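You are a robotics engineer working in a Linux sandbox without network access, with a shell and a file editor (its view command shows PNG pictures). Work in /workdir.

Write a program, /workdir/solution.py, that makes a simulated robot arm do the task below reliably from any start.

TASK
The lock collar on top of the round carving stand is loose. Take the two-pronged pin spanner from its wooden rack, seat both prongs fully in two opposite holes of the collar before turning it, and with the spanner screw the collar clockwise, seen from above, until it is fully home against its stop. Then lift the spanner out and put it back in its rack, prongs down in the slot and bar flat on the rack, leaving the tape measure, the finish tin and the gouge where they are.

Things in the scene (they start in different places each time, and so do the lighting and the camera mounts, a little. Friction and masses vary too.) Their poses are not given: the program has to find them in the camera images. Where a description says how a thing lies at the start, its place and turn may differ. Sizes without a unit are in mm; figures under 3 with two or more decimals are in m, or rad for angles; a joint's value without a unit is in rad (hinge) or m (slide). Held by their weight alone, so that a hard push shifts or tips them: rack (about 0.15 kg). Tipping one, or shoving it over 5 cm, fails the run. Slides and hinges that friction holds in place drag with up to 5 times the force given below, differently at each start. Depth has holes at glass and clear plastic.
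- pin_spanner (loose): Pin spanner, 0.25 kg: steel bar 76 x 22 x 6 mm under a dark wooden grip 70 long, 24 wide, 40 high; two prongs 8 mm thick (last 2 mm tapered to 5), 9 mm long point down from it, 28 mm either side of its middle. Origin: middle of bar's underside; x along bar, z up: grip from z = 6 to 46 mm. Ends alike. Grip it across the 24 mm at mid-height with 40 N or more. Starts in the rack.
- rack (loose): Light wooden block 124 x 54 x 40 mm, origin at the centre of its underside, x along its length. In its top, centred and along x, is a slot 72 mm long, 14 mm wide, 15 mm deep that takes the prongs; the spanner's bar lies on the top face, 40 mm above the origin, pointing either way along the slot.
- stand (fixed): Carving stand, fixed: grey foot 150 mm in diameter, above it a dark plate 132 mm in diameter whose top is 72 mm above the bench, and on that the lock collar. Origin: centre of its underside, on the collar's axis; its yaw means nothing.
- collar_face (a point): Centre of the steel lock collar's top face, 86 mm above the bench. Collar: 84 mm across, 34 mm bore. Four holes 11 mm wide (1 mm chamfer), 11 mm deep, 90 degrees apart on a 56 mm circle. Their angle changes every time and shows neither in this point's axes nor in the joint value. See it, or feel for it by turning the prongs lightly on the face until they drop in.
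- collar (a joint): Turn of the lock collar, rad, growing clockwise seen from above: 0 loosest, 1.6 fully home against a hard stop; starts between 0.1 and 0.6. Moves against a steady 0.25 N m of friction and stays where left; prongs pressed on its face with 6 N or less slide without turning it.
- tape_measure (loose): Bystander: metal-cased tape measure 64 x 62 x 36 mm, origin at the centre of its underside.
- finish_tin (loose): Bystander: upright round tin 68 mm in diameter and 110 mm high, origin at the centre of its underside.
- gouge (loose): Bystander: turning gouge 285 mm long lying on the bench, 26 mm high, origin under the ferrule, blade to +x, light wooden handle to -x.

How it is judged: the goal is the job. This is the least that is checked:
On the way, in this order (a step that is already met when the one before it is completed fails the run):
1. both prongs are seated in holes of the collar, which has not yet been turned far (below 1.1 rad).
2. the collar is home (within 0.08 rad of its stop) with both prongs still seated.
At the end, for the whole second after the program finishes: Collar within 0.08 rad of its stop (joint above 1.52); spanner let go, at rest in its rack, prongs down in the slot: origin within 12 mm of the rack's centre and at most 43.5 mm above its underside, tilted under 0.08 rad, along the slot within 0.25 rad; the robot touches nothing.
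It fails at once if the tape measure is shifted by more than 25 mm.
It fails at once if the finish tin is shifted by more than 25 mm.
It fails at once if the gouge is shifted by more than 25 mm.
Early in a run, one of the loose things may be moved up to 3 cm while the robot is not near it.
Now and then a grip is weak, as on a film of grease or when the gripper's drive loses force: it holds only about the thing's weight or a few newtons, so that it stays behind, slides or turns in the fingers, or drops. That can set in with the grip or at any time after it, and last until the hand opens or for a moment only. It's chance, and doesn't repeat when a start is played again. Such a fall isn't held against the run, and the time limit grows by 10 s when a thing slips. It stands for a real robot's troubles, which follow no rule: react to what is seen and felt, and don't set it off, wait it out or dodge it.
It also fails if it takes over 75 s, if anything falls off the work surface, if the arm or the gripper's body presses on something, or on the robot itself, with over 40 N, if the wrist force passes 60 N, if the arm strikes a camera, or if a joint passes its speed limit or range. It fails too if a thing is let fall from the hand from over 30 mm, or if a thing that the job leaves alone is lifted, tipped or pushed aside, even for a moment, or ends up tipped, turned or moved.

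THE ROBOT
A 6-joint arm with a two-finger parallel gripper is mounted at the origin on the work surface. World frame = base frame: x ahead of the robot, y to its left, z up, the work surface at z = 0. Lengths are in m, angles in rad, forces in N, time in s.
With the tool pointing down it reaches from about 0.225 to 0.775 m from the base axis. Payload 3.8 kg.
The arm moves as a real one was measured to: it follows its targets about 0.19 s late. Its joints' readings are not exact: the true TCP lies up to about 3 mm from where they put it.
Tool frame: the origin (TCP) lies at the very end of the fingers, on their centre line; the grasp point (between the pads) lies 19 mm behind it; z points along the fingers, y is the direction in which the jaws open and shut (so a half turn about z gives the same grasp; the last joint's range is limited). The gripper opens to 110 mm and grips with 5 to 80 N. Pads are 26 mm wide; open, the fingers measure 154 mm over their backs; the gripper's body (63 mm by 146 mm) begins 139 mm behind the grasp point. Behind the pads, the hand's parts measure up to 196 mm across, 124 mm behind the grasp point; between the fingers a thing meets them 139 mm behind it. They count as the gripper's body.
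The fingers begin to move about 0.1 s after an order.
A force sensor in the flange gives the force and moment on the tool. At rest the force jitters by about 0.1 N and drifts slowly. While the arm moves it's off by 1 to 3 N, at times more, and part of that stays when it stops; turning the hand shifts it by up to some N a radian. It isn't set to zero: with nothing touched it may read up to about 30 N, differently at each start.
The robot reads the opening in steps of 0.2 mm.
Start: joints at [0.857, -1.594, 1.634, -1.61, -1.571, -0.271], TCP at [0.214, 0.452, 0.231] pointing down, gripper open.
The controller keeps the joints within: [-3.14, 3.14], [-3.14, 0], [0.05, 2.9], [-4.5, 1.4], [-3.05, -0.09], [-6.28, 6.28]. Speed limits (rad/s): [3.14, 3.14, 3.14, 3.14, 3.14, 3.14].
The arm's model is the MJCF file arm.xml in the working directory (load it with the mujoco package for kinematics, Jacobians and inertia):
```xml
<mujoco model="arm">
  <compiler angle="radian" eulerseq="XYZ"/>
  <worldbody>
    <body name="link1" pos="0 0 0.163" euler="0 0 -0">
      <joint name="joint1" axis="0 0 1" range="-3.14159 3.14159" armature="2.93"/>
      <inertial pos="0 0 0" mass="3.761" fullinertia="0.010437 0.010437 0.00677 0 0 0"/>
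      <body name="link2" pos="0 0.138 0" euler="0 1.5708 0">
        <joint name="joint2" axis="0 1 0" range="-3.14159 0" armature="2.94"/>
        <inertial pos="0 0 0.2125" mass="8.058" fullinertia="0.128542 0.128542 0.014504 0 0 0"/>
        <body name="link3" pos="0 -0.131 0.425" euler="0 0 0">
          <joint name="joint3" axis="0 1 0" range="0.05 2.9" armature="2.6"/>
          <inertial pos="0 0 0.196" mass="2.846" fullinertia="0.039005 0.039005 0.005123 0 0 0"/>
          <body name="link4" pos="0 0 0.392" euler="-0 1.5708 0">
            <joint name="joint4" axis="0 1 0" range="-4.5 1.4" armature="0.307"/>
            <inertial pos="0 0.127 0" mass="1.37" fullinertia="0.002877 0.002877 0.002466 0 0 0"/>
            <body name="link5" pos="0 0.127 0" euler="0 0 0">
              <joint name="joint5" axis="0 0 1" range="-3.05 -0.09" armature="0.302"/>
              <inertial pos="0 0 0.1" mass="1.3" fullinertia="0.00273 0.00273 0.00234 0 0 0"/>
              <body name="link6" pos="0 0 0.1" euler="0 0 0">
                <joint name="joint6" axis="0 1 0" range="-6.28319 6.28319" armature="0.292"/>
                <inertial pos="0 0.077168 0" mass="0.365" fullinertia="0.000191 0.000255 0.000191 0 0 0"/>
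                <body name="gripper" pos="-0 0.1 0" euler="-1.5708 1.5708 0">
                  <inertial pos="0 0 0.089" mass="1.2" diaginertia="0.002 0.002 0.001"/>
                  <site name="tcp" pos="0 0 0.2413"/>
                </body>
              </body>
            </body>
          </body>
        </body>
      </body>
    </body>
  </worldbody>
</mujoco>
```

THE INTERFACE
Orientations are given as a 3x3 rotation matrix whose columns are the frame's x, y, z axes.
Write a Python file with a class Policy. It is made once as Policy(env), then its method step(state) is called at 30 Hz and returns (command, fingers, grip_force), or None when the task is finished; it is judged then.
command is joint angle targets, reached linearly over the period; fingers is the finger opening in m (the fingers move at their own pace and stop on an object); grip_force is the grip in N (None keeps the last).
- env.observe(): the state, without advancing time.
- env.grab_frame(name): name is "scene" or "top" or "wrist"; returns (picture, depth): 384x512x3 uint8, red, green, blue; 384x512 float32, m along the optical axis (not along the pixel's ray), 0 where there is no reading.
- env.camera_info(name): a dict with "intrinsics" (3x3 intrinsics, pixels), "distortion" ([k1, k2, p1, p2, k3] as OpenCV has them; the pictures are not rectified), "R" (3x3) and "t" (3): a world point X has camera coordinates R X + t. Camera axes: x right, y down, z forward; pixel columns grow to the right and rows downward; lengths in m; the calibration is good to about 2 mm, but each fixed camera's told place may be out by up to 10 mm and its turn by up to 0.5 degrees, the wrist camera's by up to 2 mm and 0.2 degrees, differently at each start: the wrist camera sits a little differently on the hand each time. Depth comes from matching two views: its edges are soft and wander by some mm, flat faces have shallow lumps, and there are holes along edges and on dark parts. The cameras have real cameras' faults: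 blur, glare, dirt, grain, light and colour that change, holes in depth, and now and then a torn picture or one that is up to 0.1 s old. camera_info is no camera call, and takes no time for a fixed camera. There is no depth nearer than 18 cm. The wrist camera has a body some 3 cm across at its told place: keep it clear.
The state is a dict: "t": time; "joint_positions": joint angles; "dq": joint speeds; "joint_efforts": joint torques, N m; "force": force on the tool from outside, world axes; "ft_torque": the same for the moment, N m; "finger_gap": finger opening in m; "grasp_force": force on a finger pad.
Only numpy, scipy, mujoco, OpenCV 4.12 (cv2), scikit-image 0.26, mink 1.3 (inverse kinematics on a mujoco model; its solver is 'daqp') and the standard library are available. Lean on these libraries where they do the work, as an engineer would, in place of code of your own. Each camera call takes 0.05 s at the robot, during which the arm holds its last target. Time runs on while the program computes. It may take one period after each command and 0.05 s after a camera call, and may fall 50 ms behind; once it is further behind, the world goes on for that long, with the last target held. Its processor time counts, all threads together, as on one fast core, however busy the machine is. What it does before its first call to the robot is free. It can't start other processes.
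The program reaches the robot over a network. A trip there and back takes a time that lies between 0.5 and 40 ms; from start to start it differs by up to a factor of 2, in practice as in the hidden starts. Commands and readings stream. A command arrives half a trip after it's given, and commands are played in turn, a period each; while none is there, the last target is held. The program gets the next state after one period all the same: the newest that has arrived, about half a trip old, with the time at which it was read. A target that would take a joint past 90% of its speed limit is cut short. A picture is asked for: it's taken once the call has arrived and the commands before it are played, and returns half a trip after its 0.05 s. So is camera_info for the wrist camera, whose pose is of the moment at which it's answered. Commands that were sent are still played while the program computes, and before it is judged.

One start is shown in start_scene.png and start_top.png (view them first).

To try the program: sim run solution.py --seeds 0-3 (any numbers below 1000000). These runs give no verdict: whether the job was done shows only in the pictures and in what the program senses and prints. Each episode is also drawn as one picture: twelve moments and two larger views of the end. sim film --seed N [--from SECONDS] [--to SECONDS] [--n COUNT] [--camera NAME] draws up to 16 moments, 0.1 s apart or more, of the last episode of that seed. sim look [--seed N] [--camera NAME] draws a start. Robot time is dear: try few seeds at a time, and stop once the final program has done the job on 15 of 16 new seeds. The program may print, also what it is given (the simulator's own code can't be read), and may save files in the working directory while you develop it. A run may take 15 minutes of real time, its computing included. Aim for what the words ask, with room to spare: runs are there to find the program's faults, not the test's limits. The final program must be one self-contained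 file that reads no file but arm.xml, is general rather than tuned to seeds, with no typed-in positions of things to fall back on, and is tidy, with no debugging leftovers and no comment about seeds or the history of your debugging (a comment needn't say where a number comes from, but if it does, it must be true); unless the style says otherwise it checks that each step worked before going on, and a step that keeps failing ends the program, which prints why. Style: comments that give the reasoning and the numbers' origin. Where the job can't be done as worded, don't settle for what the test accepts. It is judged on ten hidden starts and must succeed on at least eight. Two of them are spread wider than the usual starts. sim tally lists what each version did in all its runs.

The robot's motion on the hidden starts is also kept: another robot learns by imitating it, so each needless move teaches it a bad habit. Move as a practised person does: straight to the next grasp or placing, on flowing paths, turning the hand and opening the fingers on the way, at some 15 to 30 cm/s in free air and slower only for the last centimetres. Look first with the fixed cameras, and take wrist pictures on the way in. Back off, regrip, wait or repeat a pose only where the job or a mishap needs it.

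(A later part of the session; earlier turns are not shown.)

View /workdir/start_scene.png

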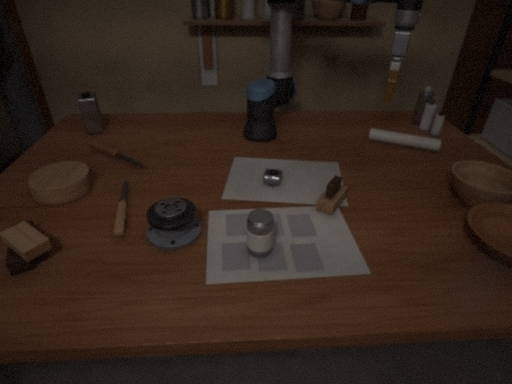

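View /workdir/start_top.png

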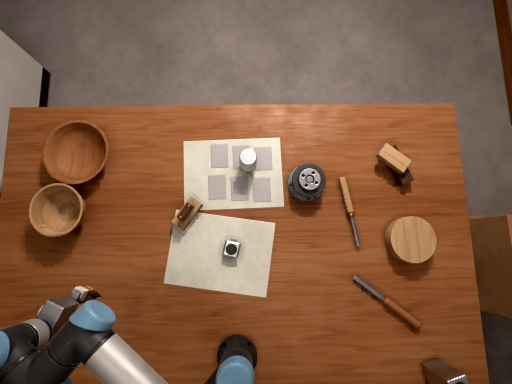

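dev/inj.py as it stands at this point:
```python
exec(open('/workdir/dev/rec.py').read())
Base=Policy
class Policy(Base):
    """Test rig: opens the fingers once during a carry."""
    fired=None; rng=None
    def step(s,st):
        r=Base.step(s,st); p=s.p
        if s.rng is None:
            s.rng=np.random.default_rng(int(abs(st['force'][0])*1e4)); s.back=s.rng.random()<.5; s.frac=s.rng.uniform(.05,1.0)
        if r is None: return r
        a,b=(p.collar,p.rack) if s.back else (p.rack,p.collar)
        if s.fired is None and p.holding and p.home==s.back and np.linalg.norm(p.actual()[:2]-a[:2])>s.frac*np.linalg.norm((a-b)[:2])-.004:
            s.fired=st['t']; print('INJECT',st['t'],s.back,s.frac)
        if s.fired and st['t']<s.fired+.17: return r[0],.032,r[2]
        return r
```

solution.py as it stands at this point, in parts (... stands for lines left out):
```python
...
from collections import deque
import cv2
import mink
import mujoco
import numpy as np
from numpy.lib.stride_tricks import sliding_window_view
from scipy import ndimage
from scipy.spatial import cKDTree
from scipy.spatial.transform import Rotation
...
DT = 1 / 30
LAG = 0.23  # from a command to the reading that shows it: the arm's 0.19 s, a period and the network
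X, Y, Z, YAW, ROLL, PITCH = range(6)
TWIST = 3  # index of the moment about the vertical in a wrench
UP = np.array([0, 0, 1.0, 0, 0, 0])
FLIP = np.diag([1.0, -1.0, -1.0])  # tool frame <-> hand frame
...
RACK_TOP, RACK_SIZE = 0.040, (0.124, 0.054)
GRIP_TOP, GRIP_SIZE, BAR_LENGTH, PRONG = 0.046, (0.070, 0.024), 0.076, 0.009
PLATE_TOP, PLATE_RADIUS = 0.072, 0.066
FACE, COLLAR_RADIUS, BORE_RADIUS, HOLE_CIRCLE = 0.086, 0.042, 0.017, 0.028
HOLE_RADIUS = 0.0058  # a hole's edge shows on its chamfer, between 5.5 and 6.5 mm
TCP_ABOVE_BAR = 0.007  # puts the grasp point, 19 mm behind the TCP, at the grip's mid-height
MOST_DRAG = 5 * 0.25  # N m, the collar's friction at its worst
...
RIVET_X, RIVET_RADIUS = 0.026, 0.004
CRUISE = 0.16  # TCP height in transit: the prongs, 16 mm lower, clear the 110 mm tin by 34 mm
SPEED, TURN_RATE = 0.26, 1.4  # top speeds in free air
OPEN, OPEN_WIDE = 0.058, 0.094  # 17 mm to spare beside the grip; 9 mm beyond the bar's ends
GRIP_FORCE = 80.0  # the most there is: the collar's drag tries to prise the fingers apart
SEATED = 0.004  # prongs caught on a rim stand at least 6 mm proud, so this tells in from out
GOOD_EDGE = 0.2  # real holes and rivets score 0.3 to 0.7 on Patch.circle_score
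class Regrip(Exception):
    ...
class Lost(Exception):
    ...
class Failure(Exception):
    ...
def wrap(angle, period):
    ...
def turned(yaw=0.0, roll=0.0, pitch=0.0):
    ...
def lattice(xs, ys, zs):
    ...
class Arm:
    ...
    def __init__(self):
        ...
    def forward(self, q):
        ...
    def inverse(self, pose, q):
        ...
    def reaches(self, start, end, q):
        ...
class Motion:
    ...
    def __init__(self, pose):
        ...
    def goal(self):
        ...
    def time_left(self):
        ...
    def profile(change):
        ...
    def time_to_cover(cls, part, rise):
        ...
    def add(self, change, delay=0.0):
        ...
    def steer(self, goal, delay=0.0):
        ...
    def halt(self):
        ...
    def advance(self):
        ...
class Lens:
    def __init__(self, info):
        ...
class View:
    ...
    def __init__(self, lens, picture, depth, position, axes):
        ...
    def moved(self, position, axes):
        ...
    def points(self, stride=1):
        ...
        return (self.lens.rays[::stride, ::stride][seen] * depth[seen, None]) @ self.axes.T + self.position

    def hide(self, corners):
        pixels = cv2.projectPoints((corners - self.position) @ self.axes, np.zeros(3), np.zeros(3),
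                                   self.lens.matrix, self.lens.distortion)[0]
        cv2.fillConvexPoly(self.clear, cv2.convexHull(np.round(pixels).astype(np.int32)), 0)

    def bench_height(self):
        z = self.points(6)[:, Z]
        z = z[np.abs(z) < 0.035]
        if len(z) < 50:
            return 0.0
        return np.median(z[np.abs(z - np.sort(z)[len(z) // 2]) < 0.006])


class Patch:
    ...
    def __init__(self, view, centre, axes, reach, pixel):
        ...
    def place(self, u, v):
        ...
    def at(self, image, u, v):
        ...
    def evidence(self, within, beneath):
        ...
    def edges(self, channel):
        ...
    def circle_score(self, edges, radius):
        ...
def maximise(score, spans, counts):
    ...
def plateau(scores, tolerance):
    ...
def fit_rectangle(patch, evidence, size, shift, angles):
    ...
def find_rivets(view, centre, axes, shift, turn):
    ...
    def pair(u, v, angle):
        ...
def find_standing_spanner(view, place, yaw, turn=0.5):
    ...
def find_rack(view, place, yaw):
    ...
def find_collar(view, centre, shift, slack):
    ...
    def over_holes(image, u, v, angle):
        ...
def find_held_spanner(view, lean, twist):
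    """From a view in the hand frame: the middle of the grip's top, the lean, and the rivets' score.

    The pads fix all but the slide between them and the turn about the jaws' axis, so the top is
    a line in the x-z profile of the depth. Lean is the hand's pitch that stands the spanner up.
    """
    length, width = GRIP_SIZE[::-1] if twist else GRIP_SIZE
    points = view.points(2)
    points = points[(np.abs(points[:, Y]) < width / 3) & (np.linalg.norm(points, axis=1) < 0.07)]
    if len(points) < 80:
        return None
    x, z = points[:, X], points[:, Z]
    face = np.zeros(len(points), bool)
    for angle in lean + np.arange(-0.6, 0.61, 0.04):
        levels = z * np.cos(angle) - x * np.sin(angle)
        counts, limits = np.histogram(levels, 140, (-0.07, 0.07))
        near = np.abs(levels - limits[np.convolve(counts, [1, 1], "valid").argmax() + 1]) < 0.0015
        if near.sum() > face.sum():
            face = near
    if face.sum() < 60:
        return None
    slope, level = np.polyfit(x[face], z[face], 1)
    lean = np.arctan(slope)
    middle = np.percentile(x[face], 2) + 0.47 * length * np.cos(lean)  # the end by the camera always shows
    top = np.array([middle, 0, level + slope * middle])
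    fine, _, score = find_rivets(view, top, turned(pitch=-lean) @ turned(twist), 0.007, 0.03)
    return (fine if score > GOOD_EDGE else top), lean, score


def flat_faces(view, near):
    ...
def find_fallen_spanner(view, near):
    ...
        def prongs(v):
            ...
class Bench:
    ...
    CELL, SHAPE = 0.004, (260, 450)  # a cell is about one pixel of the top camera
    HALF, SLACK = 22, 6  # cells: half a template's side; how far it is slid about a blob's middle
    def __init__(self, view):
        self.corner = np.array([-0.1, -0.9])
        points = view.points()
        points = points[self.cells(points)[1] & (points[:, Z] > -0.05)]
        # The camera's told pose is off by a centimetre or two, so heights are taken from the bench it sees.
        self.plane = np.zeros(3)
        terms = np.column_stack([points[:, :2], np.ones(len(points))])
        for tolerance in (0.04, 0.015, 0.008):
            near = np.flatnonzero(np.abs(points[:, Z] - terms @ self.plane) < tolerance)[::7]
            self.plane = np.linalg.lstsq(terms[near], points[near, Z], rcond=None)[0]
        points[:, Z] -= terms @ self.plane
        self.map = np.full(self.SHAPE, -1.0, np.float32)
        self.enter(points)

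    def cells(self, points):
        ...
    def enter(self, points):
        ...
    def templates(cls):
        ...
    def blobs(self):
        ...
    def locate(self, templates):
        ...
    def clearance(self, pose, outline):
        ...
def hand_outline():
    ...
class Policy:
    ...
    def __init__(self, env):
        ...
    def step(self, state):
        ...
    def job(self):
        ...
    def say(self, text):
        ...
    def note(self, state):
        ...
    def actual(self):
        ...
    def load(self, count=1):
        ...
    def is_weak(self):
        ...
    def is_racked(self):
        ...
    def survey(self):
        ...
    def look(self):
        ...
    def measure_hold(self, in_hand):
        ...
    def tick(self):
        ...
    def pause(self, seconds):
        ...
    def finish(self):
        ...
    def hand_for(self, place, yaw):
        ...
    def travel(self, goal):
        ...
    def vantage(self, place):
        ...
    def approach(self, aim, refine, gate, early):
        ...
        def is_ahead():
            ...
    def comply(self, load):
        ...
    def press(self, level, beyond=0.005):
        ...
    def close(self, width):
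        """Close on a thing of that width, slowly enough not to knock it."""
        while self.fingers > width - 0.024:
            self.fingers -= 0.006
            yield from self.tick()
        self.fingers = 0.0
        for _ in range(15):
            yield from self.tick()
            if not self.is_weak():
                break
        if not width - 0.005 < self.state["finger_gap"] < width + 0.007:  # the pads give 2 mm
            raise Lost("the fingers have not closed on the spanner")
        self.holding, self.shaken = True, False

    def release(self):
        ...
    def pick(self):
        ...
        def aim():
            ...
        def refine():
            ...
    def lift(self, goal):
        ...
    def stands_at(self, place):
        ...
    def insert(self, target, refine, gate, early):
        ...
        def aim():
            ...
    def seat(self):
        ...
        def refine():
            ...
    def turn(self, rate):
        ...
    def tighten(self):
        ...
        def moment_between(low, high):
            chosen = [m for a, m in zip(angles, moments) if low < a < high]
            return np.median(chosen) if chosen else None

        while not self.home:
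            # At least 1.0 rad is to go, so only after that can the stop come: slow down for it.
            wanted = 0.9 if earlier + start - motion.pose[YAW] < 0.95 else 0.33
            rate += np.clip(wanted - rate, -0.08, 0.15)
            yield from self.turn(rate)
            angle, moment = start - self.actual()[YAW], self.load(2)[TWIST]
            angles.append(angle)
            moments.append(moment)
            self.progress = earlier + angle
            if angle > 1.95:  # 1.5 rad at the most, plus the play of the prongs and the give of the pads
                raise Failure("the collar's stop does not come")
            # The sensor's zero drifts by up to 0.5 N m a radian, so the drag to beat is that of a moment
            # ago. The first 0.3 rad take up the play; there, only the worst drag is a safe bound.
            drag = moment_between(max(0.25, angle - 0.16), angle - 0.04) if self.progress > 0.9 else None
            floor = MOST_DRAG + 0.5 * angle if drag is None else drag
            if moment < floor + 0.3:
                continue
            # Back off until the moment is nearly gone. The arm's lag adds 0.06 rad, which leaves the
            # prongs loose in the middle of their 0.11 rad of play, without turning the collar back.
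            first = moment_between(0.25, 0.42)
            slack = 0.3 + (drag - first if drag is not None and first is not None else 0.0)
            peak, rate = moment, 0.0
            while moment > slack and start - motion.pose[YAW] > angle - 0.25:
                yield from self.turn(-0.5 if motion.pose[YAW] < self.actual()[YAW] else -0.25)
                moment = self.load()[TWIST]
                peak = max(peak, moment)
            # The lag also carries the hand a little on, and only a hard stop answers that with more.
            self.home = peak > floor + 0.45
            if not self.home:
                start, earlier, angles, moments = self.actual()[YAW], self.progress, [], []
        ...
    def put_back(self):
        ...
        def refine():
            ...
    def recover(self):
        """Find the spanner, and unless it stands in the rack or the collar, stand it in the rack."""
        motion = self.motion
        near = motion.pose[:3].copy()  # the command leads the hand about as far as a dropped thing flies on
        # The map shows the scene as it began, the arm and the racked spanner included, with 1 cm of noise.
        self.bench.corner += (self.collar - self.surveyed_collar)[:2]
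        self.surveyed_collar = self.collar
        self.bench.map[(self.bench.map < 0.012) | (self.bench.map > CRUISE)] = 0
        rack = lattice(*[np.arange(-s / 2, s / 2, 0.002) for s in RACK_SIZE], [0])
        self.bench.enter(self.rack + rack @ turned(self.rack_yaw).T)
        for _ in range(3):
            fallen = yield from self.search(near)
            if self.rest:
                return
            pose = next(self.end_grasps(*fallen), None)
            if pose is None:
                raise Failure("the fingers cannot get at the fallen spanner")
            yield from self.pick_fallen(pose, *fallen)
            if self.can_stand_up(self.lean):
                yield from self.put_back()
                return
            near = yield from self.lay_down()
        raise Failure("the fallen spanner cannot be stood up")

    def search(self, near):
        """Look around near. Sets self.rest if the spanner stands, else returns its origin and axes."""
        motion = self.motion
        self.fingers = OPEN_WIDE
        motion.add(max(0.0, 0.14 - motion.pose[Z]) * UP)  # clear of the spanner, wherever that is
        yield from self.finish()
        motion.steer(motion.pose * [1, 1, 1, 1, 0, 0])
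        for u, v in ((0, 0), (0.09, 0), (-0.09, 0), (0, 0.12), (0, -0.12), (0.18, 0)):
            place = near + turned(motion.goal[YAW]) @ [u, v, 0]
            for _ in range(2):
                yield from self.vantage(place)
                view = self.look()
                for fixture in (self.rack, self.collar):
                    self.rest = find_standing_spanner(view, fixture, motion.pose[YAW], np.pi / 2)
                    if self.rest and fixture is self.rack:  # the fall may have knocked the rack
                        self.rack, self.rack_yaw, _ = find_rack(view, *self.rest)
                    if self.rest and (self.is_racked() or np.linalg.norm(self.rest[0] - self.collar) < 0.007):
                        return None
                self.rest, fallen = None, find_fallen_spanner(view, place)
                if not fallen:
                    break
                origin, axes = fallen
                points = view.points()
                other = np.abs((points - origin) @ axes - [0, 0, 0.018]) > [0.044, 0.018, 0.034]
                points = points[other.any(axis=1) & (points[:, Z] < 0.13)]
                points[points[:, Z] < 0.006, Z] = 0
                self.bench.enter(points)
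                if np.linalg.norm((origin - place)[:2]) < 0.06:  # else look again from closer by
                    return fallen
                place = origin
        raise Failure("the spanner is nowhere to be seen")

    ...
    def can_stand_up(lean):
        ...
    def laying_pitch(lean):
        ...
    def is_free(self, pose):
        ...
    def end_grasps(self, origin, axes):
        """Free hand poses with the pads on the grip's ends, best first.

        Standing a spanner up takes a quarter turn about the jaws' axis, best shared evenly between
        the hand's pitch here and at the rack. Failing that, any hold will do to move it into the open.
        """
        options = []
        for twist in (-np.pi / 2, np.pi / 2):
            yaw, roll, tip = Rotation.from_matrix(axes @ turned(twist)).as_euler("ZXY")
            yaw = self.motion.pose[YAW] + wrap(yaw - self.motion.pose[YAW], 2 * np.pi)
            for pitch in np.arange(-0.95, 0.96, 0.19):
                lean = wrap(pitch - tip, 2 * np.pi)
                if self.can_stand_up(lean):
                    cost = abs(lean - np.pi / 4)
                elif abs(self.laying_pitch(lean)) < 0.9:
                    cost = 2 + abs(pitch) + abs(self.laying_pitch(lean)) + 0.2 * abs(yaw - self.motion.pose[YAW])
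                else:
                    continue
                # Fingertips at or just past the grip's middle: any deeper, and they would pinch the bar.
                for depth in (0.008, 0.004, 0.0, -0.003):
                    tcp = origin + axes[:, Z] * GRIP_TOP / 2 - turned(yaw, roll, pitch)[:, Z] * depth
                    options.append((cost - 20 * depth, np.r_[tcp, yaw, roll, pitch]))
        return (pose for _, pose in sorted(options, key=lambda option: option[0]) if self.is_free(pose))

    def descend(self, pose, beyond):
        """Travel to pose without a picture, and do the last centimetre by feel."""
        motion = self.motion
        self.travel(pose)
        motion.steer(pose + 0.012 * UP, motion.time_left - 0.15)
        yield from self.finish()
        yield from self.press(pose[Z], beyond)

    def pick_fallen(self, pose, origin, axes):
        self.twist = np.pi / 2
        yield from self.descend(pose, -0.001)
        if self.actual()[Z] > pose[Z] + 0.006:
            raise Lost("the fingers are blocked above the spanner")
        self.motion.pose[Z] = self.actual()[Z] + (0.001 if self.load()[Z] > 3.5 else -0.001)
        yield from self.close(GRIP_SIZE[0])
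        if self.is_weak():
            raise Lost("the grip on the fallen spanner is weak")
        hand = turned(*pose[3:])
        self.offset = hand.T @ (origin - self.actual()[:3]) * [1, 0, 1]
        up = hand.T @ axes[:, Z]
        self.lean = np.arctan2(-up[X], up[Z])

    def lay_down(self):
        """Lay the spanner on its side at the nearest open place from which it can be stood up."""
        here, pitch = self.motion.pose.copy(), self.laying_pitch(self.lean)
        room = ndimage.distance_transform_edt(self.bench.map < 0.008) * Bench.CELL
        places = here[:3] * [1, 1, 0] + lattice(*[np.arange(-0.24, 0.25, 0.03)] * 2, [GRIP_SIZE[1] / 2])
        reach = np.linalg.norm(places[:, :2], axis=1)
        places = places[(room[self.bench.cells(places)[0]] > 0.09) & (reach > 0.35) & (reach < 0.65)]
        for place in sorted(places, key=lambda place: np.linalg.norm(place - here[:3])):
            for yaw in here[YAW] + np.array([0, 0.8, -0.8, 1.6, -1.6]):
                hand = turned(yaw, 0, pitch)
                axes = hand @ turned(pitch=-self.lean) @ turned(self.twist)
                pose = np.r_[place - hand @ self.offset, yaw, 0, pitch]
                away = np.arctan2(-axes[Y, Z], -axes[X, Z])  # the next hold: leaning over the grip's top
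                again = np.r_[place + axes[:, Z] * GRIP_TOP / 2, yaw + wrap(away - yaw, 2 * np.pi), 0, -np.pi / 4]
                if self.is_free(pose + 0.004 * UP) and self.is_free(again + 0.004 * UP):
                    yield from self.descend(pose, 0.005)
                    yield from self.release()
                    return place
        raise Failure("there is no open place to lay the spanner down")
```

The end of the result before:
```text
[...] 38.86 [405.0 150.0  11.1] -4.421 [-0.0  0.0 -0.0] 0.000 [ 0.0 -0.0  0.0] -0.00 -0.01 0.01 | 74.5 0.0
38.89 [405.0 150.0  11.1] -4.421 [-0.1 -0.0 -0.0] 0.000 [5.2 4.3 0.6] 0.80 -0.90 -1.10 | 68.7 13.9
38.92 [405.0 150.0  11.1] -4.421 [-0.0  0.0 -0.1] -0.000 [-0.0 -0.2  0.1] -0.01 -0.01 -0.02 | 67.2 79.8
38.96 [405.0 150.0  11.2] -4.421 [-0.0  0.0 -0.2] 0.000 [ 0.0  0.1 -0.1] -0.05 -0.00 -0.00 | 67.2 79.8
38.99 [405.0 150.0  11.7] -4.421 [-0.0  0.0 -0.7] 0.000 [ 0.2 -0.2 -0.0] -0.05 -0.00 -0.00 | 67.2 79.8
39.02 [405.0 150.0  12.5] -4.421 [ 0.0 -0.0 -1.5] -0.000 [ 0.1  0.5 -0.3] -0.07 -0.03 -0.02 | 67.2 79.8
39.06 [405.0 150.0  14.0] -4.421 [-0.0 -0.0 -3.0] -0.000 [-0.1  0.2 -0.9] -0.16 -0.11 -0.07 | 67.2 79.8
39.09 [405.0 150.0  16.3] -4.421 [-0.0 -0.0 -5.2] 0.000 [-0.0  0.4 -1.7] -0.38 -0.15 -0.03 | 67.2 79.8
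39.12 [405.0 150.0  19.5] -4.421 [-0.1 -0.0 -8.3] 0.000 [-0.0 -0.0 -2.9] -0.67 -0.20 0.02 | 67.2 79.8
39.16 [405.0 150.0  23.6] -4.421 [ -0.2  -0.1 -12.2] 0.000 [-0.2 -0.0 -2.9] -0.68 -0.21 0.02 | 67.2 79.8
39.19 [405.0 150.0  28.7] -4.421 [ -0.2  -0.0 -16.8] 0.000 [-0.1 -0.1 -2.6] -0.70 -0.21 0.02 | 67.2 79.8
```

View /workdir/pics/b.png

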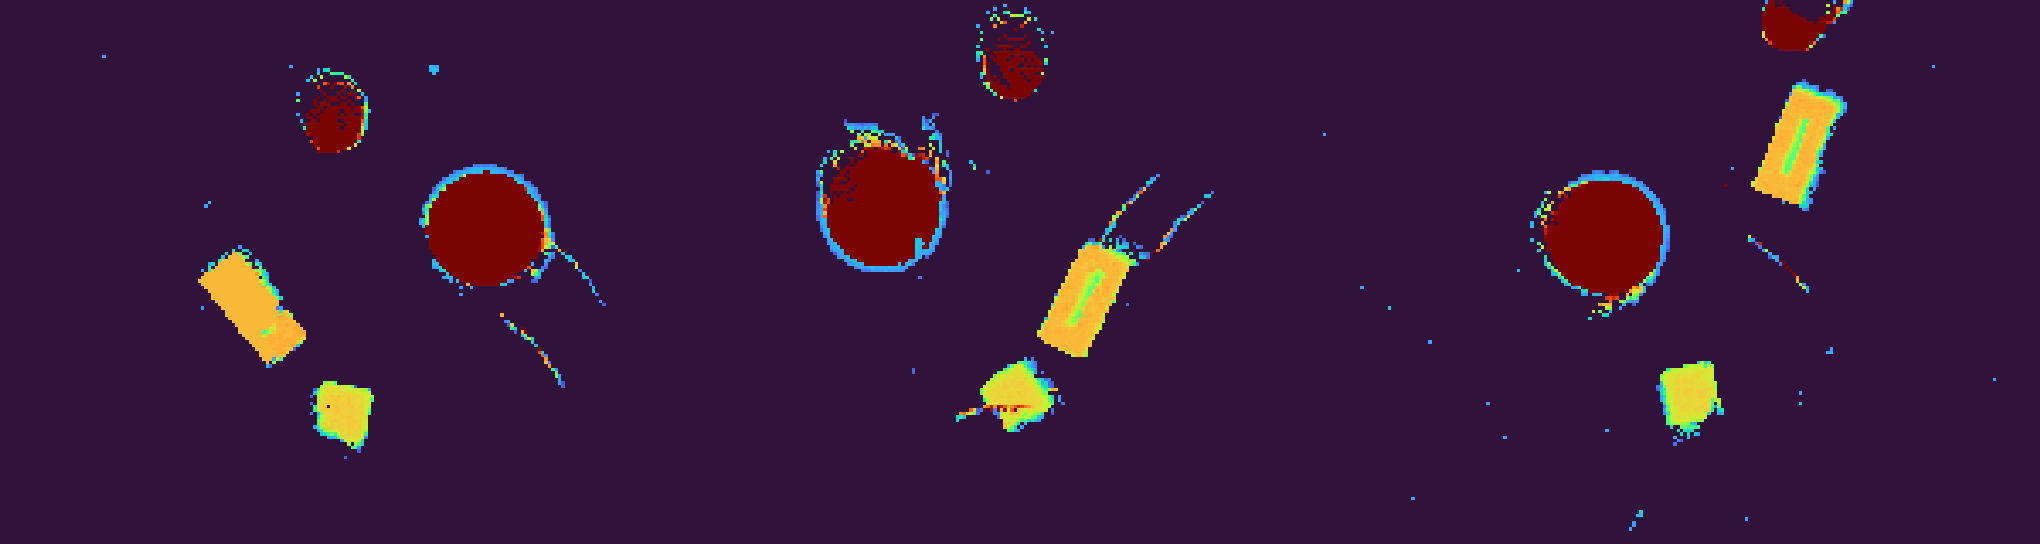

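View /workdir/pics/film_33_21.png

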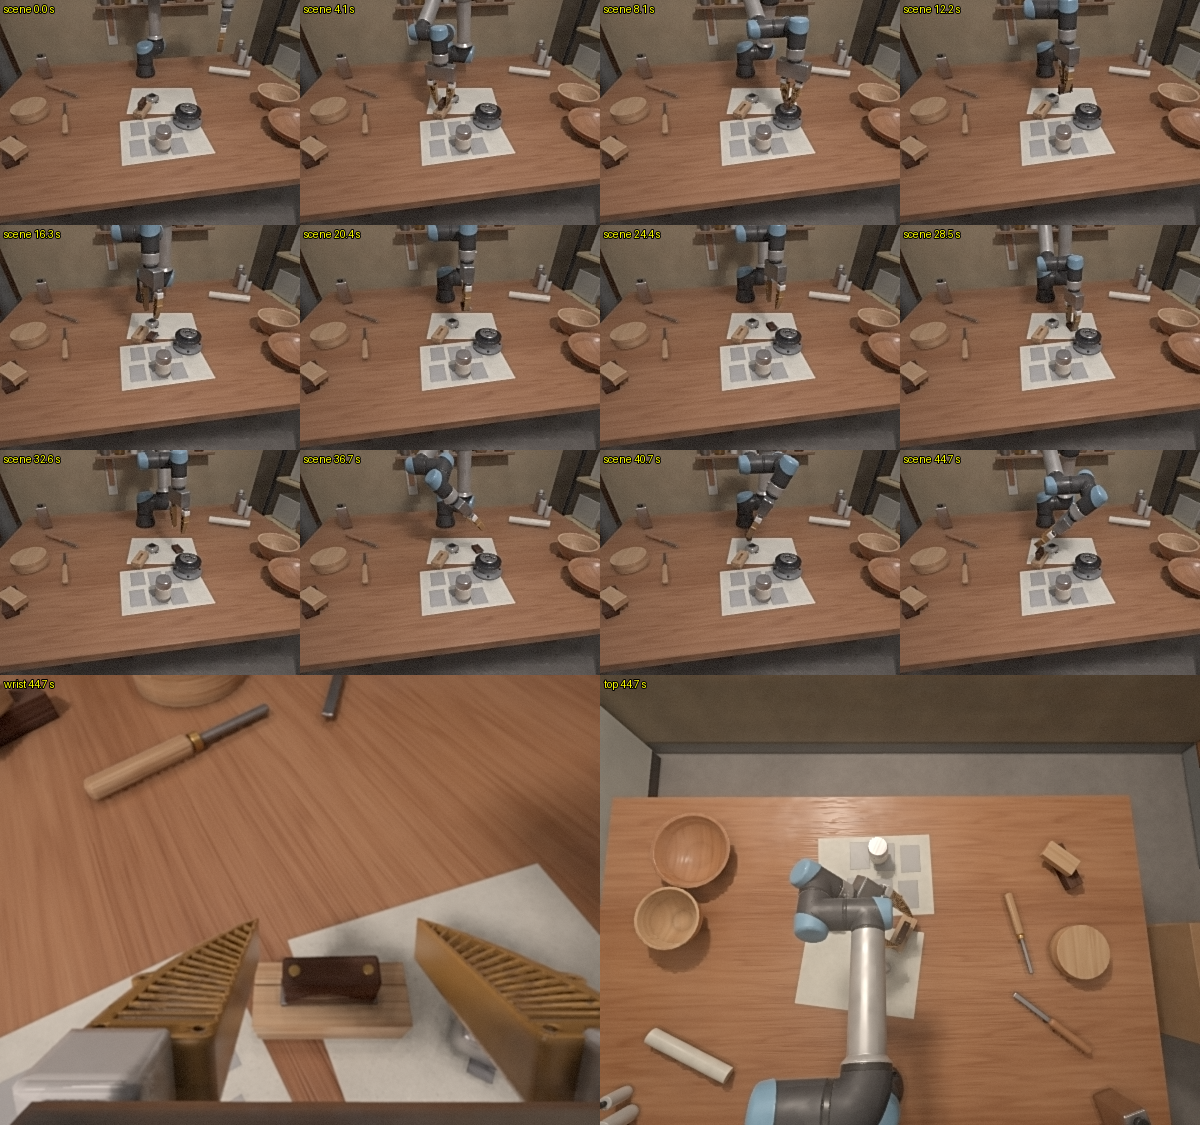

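```bash
cd /workdir; python - <<'E'
s=open('solution.py').read()
def rep(a,b):
    global s
    assert s.count(a)==1,(s.count(a),a); s=s.replace(a,b)
rep("""    points = points[(np.abs(points[:, Y]) < width / 3) & (np.linalg.norm(points, axis=1) < 0.07)]""",
"""    points = points[(np.abs(points[:, Y]) < width / 3) & (np.abs(points[:, X]) < 0.06) & (points[:, Z] > 0)]""")
rep("""    def bench_height(self):""","""    def hide_edges(self):
        \"\"\"Mask out steps in the depth: readings there float between the near and the far surface.\"\"\"
        window = np.ones((3, 3), np.uint8)
        step = cv2.dilate(self.depth, window) - cv2.erode(np.where(self.depth > 0, self.depth, 9), window)
        self.clear = cv2.erode(self.clear, window, iterations=5) * (step < 0.012)

    def bench_height(self):""")
rep("""                points = view.points()
                other""","""                view.hide_edges()
                points = view.points()
                other""")
rep("""        self.bench.map[(self.bench.map < 0.012) | (self.bench.map > CRUISE)] = 0
""","""        heights = ndimage.median_filter(self.bench.map, 3)
        self.bench.map = np.where((heights < 0.012) | (heights > CRUISE), 0, heights)
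""")
rep("""        near = motion.pose[:3].copy()  # the command leads the hand about as far as a dropped thing flies on
""","""        near = self.actual()[:3]
""")
rep("""        \"\"\"Find the spanner, and unless it stands in the rack or the collar, stand it in the rack.\"\"\"
        motion = self.motion
""","""        \"\"\"Find the spanner, and unless it stands in the rack or the collar, stand it in the rack.\"\"\"
""")
rep("(origin - place)[:2]) < 0.06:","(origin - place)[:2]) < 0.09:")
rep("""        if not width - 0.005 < self.state["finger_gap"] < width + 0.007:  # the pads give 2 mm""",
"""        # The pads give 2 mm, and up to 7 mm at their tips; the bar is 6 mm longer than the grip.
        if not width - 0.010 < self.state["finger_gap"] < width + 0.007:""")
rep("""        yield from self.descend(pose, -0.001)
""","""        yield from self.descend(pose, 0.003)  # it is a shallow hold, so take all the depth there is
""")
rep("""self.actual()[Z] + (0.001 if self.load()[Z] > 3.5 else -0.001)""","""self.actual()[Z] + 0.0005  # fingertips just off what it lies on""")
rep("(0.008, 0.004, 0.0, -0.003)","(0.008, 0.004, 0.0, -0.004)")
rep("""lattice(*[np.arange(-0.24, 0.25, 0.03)] * 2,""","""lattice(*[np.arange(-0.36, 0.37, 0.03)] * 2,""")
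rep("> 0.09) & (reach > 0.35)","> 0.08) & (reach > 0.35)")
rep("""            self.home = peak > floor + 0.45
            if not self.home:
""","""            self.home = drag is None or peak > drag + 0.45
            if not self.home:
                self.zero[TWIST] += slack - 0.3
""")
rep("""            floor = MOST_DRAG + 0.5 * angle if drag is None else drag
            if moment < floor + 0.3:""","""            if moment < (MOST_DRAG + 0.5 * angle if drag is None else drag) + 0.3:""")
rep("""    def descend(self, pose, beyond):""","""    def descend(self, pose, beyond):""")
open('solution.py','w').write(s)
E
sim run dev/inj.py --seeds 20,23-29 2>&1 | tee logs/c.txt | awk '/^seed|peaks|LOG/{print;on=0;next} /INJECT/{on=1} on' | grep -v "standing_spanner None" | cut -c1-200
```

```text
seed 20: ran (58.13 s, 0.42 s of it while the program computed)
  peaks (forces smoothed over 0.04 s; joint_speed as a share of its limit): {'wrist_N': 10.47, 'joint_speed': 0.52}
    LOG run_219854_646
    INJECT 5.525 False 0.9211225154173129
         6.0 held_spanner None
         6.0 collar (([ 0.5978, -0.1623,  0.086 ]), -0.6163193921104977, 1.48377)
      6.0 s: the spanner has left the fingers; looking for it
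         8.2 fallen_spanner (([ 0.6738, -0.2392,  0.011 ]), ([[ 0.7071, -0.    ,  0.7071], [ 0.7071,  0.    , -0.7071], [ 0.    ,  1.    ,  0.    ]]))
         9.5 fallen_spanner (([ 0.6735, -0.2401,  0.0116]), ([[ 0.7328, -0.    ,  0.6805], [ 0.6805,  0.    , -0.7328], [ 0.    ,  1.    ,  0.    ]]))
       descend [ 0.6892 -0.257   0.0036 -0.8224  0.     -0.    ] clear 0.0036080299646579907
        13.7 press gap -0.0032 [-0.1  0.   0.4 -0. ]
       descend [ 0.5622 -0.3175  0.0011 -0.0224  0.      0.    ] clear 0.0011023717417695499
        17.6 press gap -0.0005 [-0.8  0.9  4.3 -0. ]
        20.2 fallen_spanner (([ 0.5411, -0.317 ,  0.0118]), ([[ 0.0512, -0.    ,  0.9987], [ 0.9987,  0.    , -0.0512], [ 0.    ,  1.    ,  0.    ]]))
       descend [ 0.5641 -0.3182  0.0038 -0.0512  0.     -0.    ] clear 0.0038264944165492423
        23.4 press gap -0.0031 [ 0.4 -0.1  0.4  0. ]
       descend [ 0.5623 -0.3412  0.0012 -1.6512  0.      0.    ] clear 0.0012189003334772599
        27.9 press gap -0.0003 [-1.2  1.5  4.9  0. ]
        30.5 fallen_spanner (([ 0.5641, -0.3175,  0.0119]), ([[-0.9992, -0.    , -0.04  ], [ 0.04  , -0.    , -0.9992], [ 0.    , -1.    ,  0.    ]]))
       descend [ 0.5632 -0.3405  0.0119 -4.7524  0.     -0.76  ] clear 0.002900840885890361
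        35.8 press gap -0.0030 [ 0.3 -0.3  0.5 -0. ]
        38.8 held_spanner (([-0.0146,  0.0014,  0.018 ]), 0.7698231878162137, 0.630902)
        38.8 rack (([0.4969, 0.1073, 0.04  ]), -2.447148202853416, 0.47443366)
        39.3 held_spanner (([-0.0146,  0.0014,  0.0181]), 0.7685616308585029, 0.6362751)
        39.3 rack (([0.4999, 0.1125, 0.04  ]), -2.4347143301811647, 0.4144921)
        40.6 press gap -0.0003 [-0.5 -0.2  4.2 -0.2]
        41.7 rack (([0.5011, 0.114 , 0.04  ]), -2.4375056062424796, 0.41057172)
        41.7 standing_spanner (([0.5   , 0.1129, 0.04  ]), -2.4115796803165535)
        43.3 standing_spanner (([0.5015, 0.1142, 0.04  ]), -5.554706354271362)
        43.3 rack (([0.5038, 0.1124, 0.04  ]), -5.56399023187826, 0.34908307)
        44.1 standing_spanner (([0.5027, 0.1143, 0.04  ]), -5.565817465382473)
        44.1 rack (([0.504 , 0.1122, 0.04  ]), -5.566017068438579, 0.46903992)
        45.1 held_spanner (([-0.0006,  0.0011,  0.0388]), 0.0020602713608094242, 0.44739473)
        46.6 held_spanner (([-0.0007,  0.0012,  0.0388]), 0.008514817190931126, 0.47662064)
        46.6 collar (([ 0.5988, -0.1614,  0.086 ]), -0.6708609312353204, 4.0)
        47.4 held_spanner (([-0.0007,  0.0012,  0.0388]), 0.0043661804328177225, 0.45093974)
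        47.4 collar (([ 0.5961, -0.1615,  0.086 ]), -0.6654067773228381, 1.6645455)
        48.6 press gap -0.0001 [-1.3  0.5  4.9 -0. ]
     52.0 s: the collar is home after 1.55 rad of the hand, with 2.3 N m
        54.2 held_spanner (([-0.0005,  0.001 ,  0.0388]), 0.0032916210211310875, 0.4752991)
        54.2 rack (([0.5043, 0.1111, 0.04  ]), -5.5774734346126165, 0.25695792)
        55.5 press gap 0.0000 [-1.4 -0.3  6.8  0. ]
        56.6 rack (([0.5037, 0.1119, 0.04  ]), -5.566017068438579, 0.45825243)
        56.6 standing_spanner (([0.5045, 0.1119, 0.04  ]), -5.558609661031172)
     56.6 s: done: the collar is home and the spanner is in its rack
seed 23: ran (41.49 s, 0.18 s of it while the program computed)
  peaks (forces smoothed over 0.04 s; joint_speed as a share of its limit): {'wrist_N': 14.64, 'joint_speed': 0.43}
    LOG run_219854_496
    INJECT 12.1667 True 0.3952321020627537
     12.6 s: the spanner has left the fingers; looking for it
        14.4 fallen_spanner (([ 0.6755, -0.0288,  0.0111]), ([[-0.9948, -0.    ,  0.102 ], [ 0.102 , -0.    ,  0.9948], [ 0.    ,  1.    ,  0.    ]]))
       descend [ 0.6779 -0.0059  0.0111 -1.673   0.     -0.57  ] clear 0.004120420855826933
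        18.8 press gap -0.0031 [ 0.3 -0.8  1.8  0.1]
        20.9 held_spanner (([-0.0168,  0.0014,  0.0159]), 0.9232822255751302, 0.2476178)
        20.9 rack (([ 0.6697, -0.0987,  0.04  ]), -0.3906051619638851, 0.42847896)
        21.4 held_spanner (([-0.0169,  0.0014,  0.0155]), 0.9421214104777148, 0.4026392)
        21.4 rack (([ 0.6682, -0.0998,  0.04  ]), -0.36500389496975005, 0.5364735)
        23.6 press gap 0.0072 [-0.1  0.6 10.4 -0.1]
        23.7 held_spanner (([-0.017 ,  0.0014,  0.0156]), 0.93600324631531, 0.44091633)
     23.7 s: the prongs did not go in; looking again
        25.1 held_spanner (([-0.0171,  0.0014,  0.0153]), 0.9341815006766797, 0.4295595)
        25.1 rack (([ 0.6656, -0.1041,  0.04  ]), -0.3997202286885054, 0.20151615)
        26.1 held_spanner (([-0.0171,  0.0014,  0.0153]), 0.9351417013612884, 0.41297525)
        26.1 rack (([ 0.6651, -0.0989,  0.04  ]), -0.38556847279825035, 0.5184466)
        28.3 press gap 0.0072 [ 0.1  0.2 10.4 -0. ]
        28.4 held_spanner (([-0.0172,  0.0014,  0.0154]), 0.9349604197578938, 0.44383875)
     28.4 s: the prongs did not go in; looking again
        29.8 held_spanner (([-0.0171,  0.0014,  0.0155]), 0.9289299329020995, 0.4254336)
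        29.8 rack (([ 0.6636, -0.1031,  0.04  ]), -0.4144014340608005, 0.1918015)
        30.7 held_spanner (([-0.017 ,  0.0014,  0.0154]), 0.9391424352628274, 0.4151329)
        30.7 rack (([ 0.676 , -0.1025,  0.04  ]), -0.392864603793203, 0.5067961)
        30.8 held_spanner (([-0.017 ,  0.0014,  0.0156]), 0.9109066941878848, 0.4102624)
        30.8 rack (([ 0.6632, -0.1008,  0.04  ]), -0.4082680727917239, 0.46366155)
        30.9 held_spanner (([-0.017 ,  0.0014,  0.0154]), 0.9386948752972277, 0.41981226)
        30.9 rack (([ 0.6625, -0.1014,  0.04  ]), -0.40466561051347827, 0.39896235)
        33.5 press gap 0.0074 [-0.9 -0.  10.8  0.2]
        33.6 held_spanner (([-0.0171,  0.0014,  0.0155]), 0.9385625229961561, 0.44514698)
     33.6 s: the prongs did not go in; looking again
        35.0 held_spanner (([-0.0171,  0.0014,  0.0153]), 0.939679541341759, 0.43383697)
        35.0 rack (([ 0.6633, -0.1028,  0.04  ]), -0.42396214374044916, 0.15471363)
        35.9 held_spanner (([-0.017 ,  0.0014,  0.015 ]), 0.9793793014126021, 0.40952238)
        35.9 rack (([ 0.6852, -0.1055,  0.04  ]), -0.3706883446281141, 0.5043436)
        36.0 held_spanner (([-0.017 ,  0.0014,  0.0154]), 0.9438221098581376, 0.41039333)
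        36.0 rack (([ 0.6667, -0.1025,  0.04  ]), -0.41078365759246316, 0.4550162)
        36.1 held_spanner (([-0.017 ,  0.0014,  0.0156]), 0.9247732523896006, 0.4163339)
        36.1 rack (([ 0.6623, -0.1011,  0.04  ]), -0.41572371539029224, 0.3924869)
        38.7 press gap 0.0075 [-0.3 -0.  10.  -0. ]
        38.8 held_spanner (([-0.0172,  0.0014,  0.0154]), 0.92588474797007, 0.445338)
     38.8 s: the prongs did not go in; looking again
     40.1 s: giving up: the prongs do not go in
seed 24: ran (25.29 s, 0.25 s of it while the program computed)
  peaks (forces smoothed over 0.04 s; joint_speed as a share of its limit): {'wrist_N': 7.94, 'joint_speed': 0.63}
    LOG run_219855_548
    INJECT 12.1167 True 0.5407272370335078
     12.6 s: the spanner has left the fingers; looking for it
        14.7 fallen_spanner (([0.5361, 0.0857, 0.011 ]), ([[-0.9326, -0.    , -0.361 ], [ 0.361 , -0.    , -0.9326], [ 0.    , -1.    ,  0.    ]]))
       descend [ 0.5278  0.0643  0.011   1.2015  0.     -0.57  ] clear 0.004008363203479482
        19.1 press gap -0.0031 [ 0.6 -0.4  0.6  0. ]
        21.1 held_spanner (([-0.0184, -0.0006,  0.0158]), 0.957431629748306, 0.35873294)
        21.1 rack (([0.5643, 0.1194, 0.04  ]), 2.639487133726695, 0.17196327)
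        21.7 held_spanner (([-0.0182, -0.0006,  0.0158]), 0.9300703656423355, 0.42005575)
        21.7 rack (([0.5707, 0.1204, 0.04  ]), 2.6426298163725526, 0.42567423)
        22.8 press gap 0.0014 [ 0.1  1.2  6.1 -0.2]
        23.9 rack (([0.5697, 0.1222, 0.04  ]), 2.6305649492778174, 0.4437972)
        23.9 standing_spanner (([0.5713, 0.1211, 0.04  ]), 2.660194578907447)
     23.9 s: done: the collar is home and the spanner is in its rack
seed 25: ran (15.92 s, 0.13 s of it while the program computed)
  peaks (forces smoothed over 0.04 s; joint_speed as a share of its limit): {'wrist_N': 7.12, 'joint_speed': 0.28}
    LOG run_219855_066
    INJECT 11.6583 True 0.9253857064674836
        11.9 held_spanner (([ 0.0007, -0.0002,  0.0378]), -0.0017051360805707303, 0.6313821)
        11.9 rack (([ 0.5534, -0.1556,  0.04  ]), -2.715823361210042, 0.25177994)
     12.2 s: the spanner has left the fingers; looking for it
        14.6 standing_spanner (([ 0.5484, -0.1557,  0.04  ]), -2.7220309031081213)
        14.6 rack (([ 0.5524, -0.1544,  0.04  ]), -2.7220309031081213, 0.50399137)
     14.6 s: done: the collar is home and the spanner is in its rack
seed 26: ran (41.08 s, 0.14 s of it while the program computed)
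  peaks (forces smoothed over 0.04 s; joint_speed as a share of its limit): {'wrist_N': 9.38, 'joint_speed': 0.4}
    LOG run_219904_865
    INJECT 13.0583 True 0.134118837340166
     13.5 s: the spanner has left the fingers; looking for it
        14.8 fallen_spanner (([0.5664, 0.0723, 0.0109]), ([[-0.8321, -0.    , -0.5547], [ 0.5547, -0.    , -0.8321], [ 0.    , -1.    ,  0.    ]]))
       descend [ 0.5521  0.0508  0.0138 -5.3004 -0.     -0.76  ] clear 0.004891537952960753
        19.1 press gap -0.0031 [ 0.1  0.1  0.5 -0. ]
        21.0 held_spanner (([-0.0126,  0.0006,  0.016 ]), 0.7799214328835858, 0.477687)
        21.0 rack (([ 0.5759, -0.2683,  0.04  ]), -3.5786760051982553, 0.7885653)
        21.8 held_spanner (([-0.0128,  0.0006,  0.0156]), 0.7700509188395653, 0.5841761)
        21.8 rack (([ 0.5797, -0.2662,  0.04  ]), -3.59170512988764, 0.35667118)
        24.1 press gap 0.0054 [-1.1  0.5  9.  -0.4]
        24.2 held_spanner (([-0.0128,  0.0006,  0.0157]), 0.768372963611599, 0.5851193)
     24.2 s: the prongs did not go in; looking again
        25.6 held_spanner (([-0.0128,  0.0006,  0.0158]), 0.7663351299983661, 0.5810118)
        25.6 rack (([ 0.576 , -0.2697,  0.04  ]), -3.5878379588247706, 0.0)
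        26.6 held_spanner (([-0.0128,  0.0006,  0.0157]), 0.7684386691869257, 0.5849088)
        26.6 rack (([ 0.584 , -0.2679,  0.04  ]), -3.595696767599807, 0.37545678)
        28.9 press gap 0.0060 [ 0.   0.2  8.2 -0. ]
        28.9 held_spanner (([-0.0128,  0.0006,  0.0157]), 0.763805059919994, 0.58261776)
     28.9 s: the prongs did not go in; looking again
        30.4 held_spanner (([-0.0128,  0.0006,  0.0158]), 0.7899187446552167, 0.5896775)
        30.4 rack (([ 0.5802, -0.2714,  0.04  ]), -3.5920248729589317, 0.0)
        31.3 held_spanner (([-0.0128,  0.0006,  0.0157]), 0.7685306538110666, 0.5887831)
        31.3 rack (([ 0.5884, -0.2699,  0.04  ]), -3.5880404099604757, 0.3681194)
        33.6 press gap 0.0060 [0.3 0.  7.6 0. ]
        33.7 held_spanner (([-0.0128,  0.0006,  0.0157]), 0.7622960972723924, 0.5843306)
     33.7 s: the prongs did not go in; looking again
        35.1 held_spanner (([-0.0128,  0.0006,  0.0157]), 0.771579139705224, 0.57915455)
        35.1 rack (([ 0.5846, -0.2735,  0.04  ]), -3.5849607400467955, 0.0)
        36.0 held_spanner (([-0.0127,  0.0006,  0.0158]), 0.7303205362783092, 0.5817154)
        36.0 rack (([ 0.5927, -0.2721,  0.04  ]), -3.587757890160296, 0.38688457)
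        38.3 press gap 0.0060 [-0.3 -0.1  7.9 -0. ]
        38.4 held_spanner (([-0.0129,  0.0006,  0.0157]), 0.7662684093328842, 0.58748615)
     38.4 s: the prongs did not go in; looking again
     39.8 s: giving up: the prongs do not go in
seed 27: ran (33.75 s, 0.35 s of it while the program computed)
  peaks (forces smoothed over 0.04 s; joint_speed as a share of its limit): {'wrist_N': 14.88, 'joint_speed': 0.68}
    LOG run_219921_835
    INJECT 4.4667 False 0.0862586945031133
      4.9 s: the spanner has left the fingers; looking for it
         6.2 fallen_spanner None
         7.5 fallen_spanner (([0.547 , 0.101 , 0.0112]), ([[-0.6626, -0.    , -0.749 ], [ 0.749 , -0.    , -0.6626], [ 0.    , -1.    ,  0.    ]]))
       descend [ 0.5298  0.0858  0.0112 -5.5589 -0.     -0.76  ] clear 0.002197507277181243
        12.0 press gap -0.0031 [0.1 0.5 0.7 0. ]
        14.2 held_spanner (([-0.014 ,  0.002 ,  0.0196]), 0.7583403386145873, 0.5460926)
        14.2 rack (([0.5558, 0.2452, 0.04  ]), -3.5426170496243867, 0.39031085)
        14.7 held_spanner (([-0.0141,  0.002 ,  0.0195]), 0.7638295443472383, 0.5582794)
        14.7 rack (([0.5563, 0.248 , 0.04  ]), -3.5414073437041194, 0.44149768)
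        17.0 press gap 0.0067 [-1.   0.4 11.7 -0.3]
        17.1 held_spanner (([-0.0143,  0.002 ,  0.0194]), 0.7393300022597677, 0.56714046)
     17.1 s: the prongs did not go in; looking again
        18.5 held_spanner (([-0.0141,  0.002 ,  0.0195]), 0.7460877700042847, 0.5589676)
        18.5 rack (([0.5553, 0.2457, 0.04  ]), -3.486766071201665, 0.0056132856)
        19.4 held_spanner (([-0.0142,  0.002 ,  0.0194]), 0.7507148865032687, 0.55758256)
        19.4 rack (([0.5597, 0.2472, 0.04  ]), -3.5513022859102046, 0.33592233)
        21.6 press gap 0.0067 [-1.1  0.8 11.8 -0.3]
        21.7 held_spanner (([-0.0143,  0.002 ,  0.0195]), 0.7422930124446092, 0.5664672)
     21.7 s: the prongs did not go in; looking again
        23.1 held_spanner (([-0.0141,  0.002 ,  0.0196]), 0.7446649442428955, 0.55888784)
        23.1 rack (([0.5611, 0.2467, 0.04  ]), -3.4903630589950625, 0.0077669905)
        24.1 held_spanner (([-0.0142,  0.002 ,  0.0195]), 0.7502389526312406, 0.5610166)
        24.1 rack (([0.5627, 0.246 , 0.04  ]), -3.5501514848586364, 0.34396976)
        26.3 press gap 0.0068 [-0.9  0.9 11.9 -0.3]
        26.4 held_spanner (([-0.0142,  0.002 ,  0.0195]), 0.7513078263315852, 0.5596641)
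     26.4 s: the prongs did not go in; looking again
        27.8 held_spanner (([-0.0142,  0.002 ,  0.0195]), 0.7761414479820797, 0.5596572)
        27.8 rack (([0.5593, 0.2483, 0.04  ]), -3.5433955152482874, 0.02481122)
        28.7 held_spanner (([-0.0142,  0.002 ,  0.0194]), 0.7495796721821975, 0.56098837)
        28.7 rack (([0.5659, 0.245 , 0.04  ]), -3.550110434762051, 0.3478286)
        30.9 press gap 0.0068 [-1.2  0.9 11.8 -0.4]
        31.0 held_spanner (([-0.0143,  0.002 ,  0.0195]), 0.7739655440437774, 0.5686252)
     31.0 s: the prongs did not go in; looking again
     32.4 s: giving up: the prongs do not go in
seed 28: ran (22.48 s, 0.12 s of it while the program computed)
  peaks (forces smoothed over 0.04 s; joint_speed as a share of its limit): {'wrist_N': 10.16, 'joint_speed': 0.35}
    LOG run_219954_666
    INJECT 8.0167 False 0.9561640927636317
         8.3 held_spanner (([-0.0019, -0.001 ,  0.0112]), 0.001768424211120518, 0.23105332)
         8.3 collar (([0.5179, 0.2046, 0.086 ]), -0.7254024703601432, 1.655415)
         8.4 held_spanner None
         8.4 collar (([0.5177, 0.2049, 0.086 ]), -0.7254024703601432, 1.4517951)
         8.6 press gap 0.0039 [ 0.2 -1.2  4.   0. ]
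         8.7 held_spanner (([0.0003, 0.001 , 0.0071]), -0.0015117825185749535, 0.21626571)
      8.7 s: the spanner has slid in the fingers; taking a new hold
         9.0 standing_spanner (([0.5171, 0.2049, 0.086 ]), -2.286808324071621)
        10.0 held_spanner (([0.0004, 0.0006, 0.0386]), -0.0030188966636102055, 0.32759768)
        10.6 press gap -0.0021 [ 0.2  0.3 -0.3 -0. ]
     10.6 s: the grip gave way on the turn; taking a new hold
        11.2 standing_spanner (([0.5172, 0.2041, 0.086 ]), -2.294219753723948)
        12.0 held_spanner (([0.    , 0.0006, 0.0389]), -0.0028653178972077665, 0.32410786)
        12.2 press gap -0.0001 [-2.1  0.1  4.4  0. ]
     15.8 s: the collar is home after 1.58 rad of the hand, with 2.3 N m
        18.8 held_spanner (([-0.001 ,  0.    ,  0.0388]), -0.0008240214471962032, 0.1607582)
        18.8 rack (([ 0.6194, -0.2836,  0.04  ]), -2.4714545862421837, 0.24724919)
        20.1 press gap 0.0000 [-1.4  1.2  4.  -0. ]
        21.2 rack (([ 0.6186, -0.2835,  0.04  ]), -2.4920549295778844, 0.4381877)
        21.2 standing_spanner (([ 0.6186, -0.2827,  0.04  ]), -2.499462336985292)
     21.2 s: done: the collar is home and the spanner is in its rack
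seed 29: ran (36.16 s, 0.07 s of it while the program computed)
  peaks (forces smoothed over 0.04 s; joint_speed as a share of its limit): {'wrist_N': 51.69, 'joint_speed': 0.39}
    LOG run_219974_357
    INJECT 7.275 False 0.9863990355789742
         7.5 held_spanner (([0.0002, 0.0012, 0.0386]), -0.0043404726525699076, 0.43889713)
         7.5 collar (([0.5195, 0.285 , 0.086 ]), -0.18544123302439752, 1.4018952)
      7.7 s: the spanner has left the fingers; looking for it
         9.9 fallen_spanner (([0.5204, 0.2832, 0.0973]), ([[-0.9864, -0.    ,  0.1644], [ 0.1644, -0.    ,  0.9864], [ 0.    ,  1.    ,  0.    ]]))
       descend [ 0.5232  0.3004  0.0915 -1.7359  0.     -0.76  ] clear 0.009334829717317153
        13.7 press gap -0.0031 [ 0.2 -0.3  0.1  0. ]
        16.7 held_spanner (([-0.0133,  0.001 ,  0.0254]), 0.7814969672473154, 0.686591)
        16.7 rack (([ 0.5234, -0.1609,  0.04  ]), -0.1527070436093767, 0.50161815)
        17.2 held_spanner (([-0.0135,  0.001 ,  0.0254]), 0.7874111657889704, 0.68411064)
        17.2 rack (([ 0.5214, -0.163 ,  0.04  ]), -0.16593739500108914, 0.3918015)
        19.4 press gap 0.0071 [-0.7  0.  16.1  0.2]
        19.5 held_spanner (([-0.0135,  0.001 ,  0.0254]), 0.7830691683525044, 0.67429686)
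     19.5 s: the prongs did not go in; looking again
        20.9 held_spanner (([-0.0135,  0.001 ,  0.0254]), 0.7561260428324689, 0.6729787)
        20.9 rack (([ 0.5235, -0.1638,  0.04  ]), -0.15908252984323926, 0.0)
        21.9 held_spanner (([-0.0134,  0.001 ,  0.0254]), 0.7733124370177449, 0.6769792)
        21.9 rack (([ 0.5183, -0.1627,  0.04  ]), -0.16039951609037043, 0.33203885)
        24.1 press gap 0.0070 [-0.8 -0.5 16.5  0.1]
        24.2 held_spanner (([-0.0135,  0.001 ,  0.0253]), 0.7763458412502607, 0.67335266)
     24.2 s: the prongs did not go in; looking again
        25.6 held_spanner (([-0.0134,  0.001 ,  0.0254]), 0.7611275813961136, 0.6742584)
        25.6 rack (([ 0.5203, -0.1635,  0.04  ]), -0.15330929378499625, 0.0)
        26.5 held_spanner (([-0.0134,  0.001 ,  0.0254]), 0.7930432355982414, 0.68310666)
        26.5 rack (([ 0.5152, -0.1622,  0.04  ]), -0.1493166461993487, 0.3389622)
        28.8 press gap 0.0070 [-0.4 -0.6 16.2  0.1]
        28.8 held_spanner (([-0.0136,  0.001 ,  0.0253]), 0.7568880507995561, 0.6692586)
     28.8 s: the prongs did not go in; looking again
        30.3 held_spanner (([-0.0134,  0.001 ,  0.0254]), 0.7820377618326518, 0.6753601)
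        30.3 rack (([ 0.5173, -0.163 ,  0.04  ]), -0.14267845640192406, 5.0987728e-05)
        31.2 held_spanner (([-0.0134,  0.001 ,  0.0254]), 0.7927720475580171, 0.6816201)
        31.2 rack (([ 0.5128, -0.162 ,  0.04  ]), -0.15819897006114828, 0.34606257)
        33.4 press gap 0.0070 [-0.3 -0.2 17.1  0.2]
        33.5 held_spanner (([-0.0135,  0.001 ,  0.0254]), 0.7820388053247382, 0.6714808)
     33.5 s: the prongs did not go in; looking again
     34.8 s: giving up: the prongs do not go in
seed 20 drawn, picture: /workdir/pics/film_41_20.png
seed 23 drawn, picture: /workdir/pics/film_41_23.png
seed 24 drawn, picture: /workdir/pics/film_41_24.png
seed 25 drawn, picture: /workdir/pics/film_41_25.png
seed 26 drawn, picture: /workdir/pics/film_41_26.png
seed 27 drawn, picture: /workdir/pics/film_41_27.png
seed 28 drawn, picture: /workdir/pics/film_41_28.png
seed 29 drawn, picture: /workdir/pics/film_41_29.png
```

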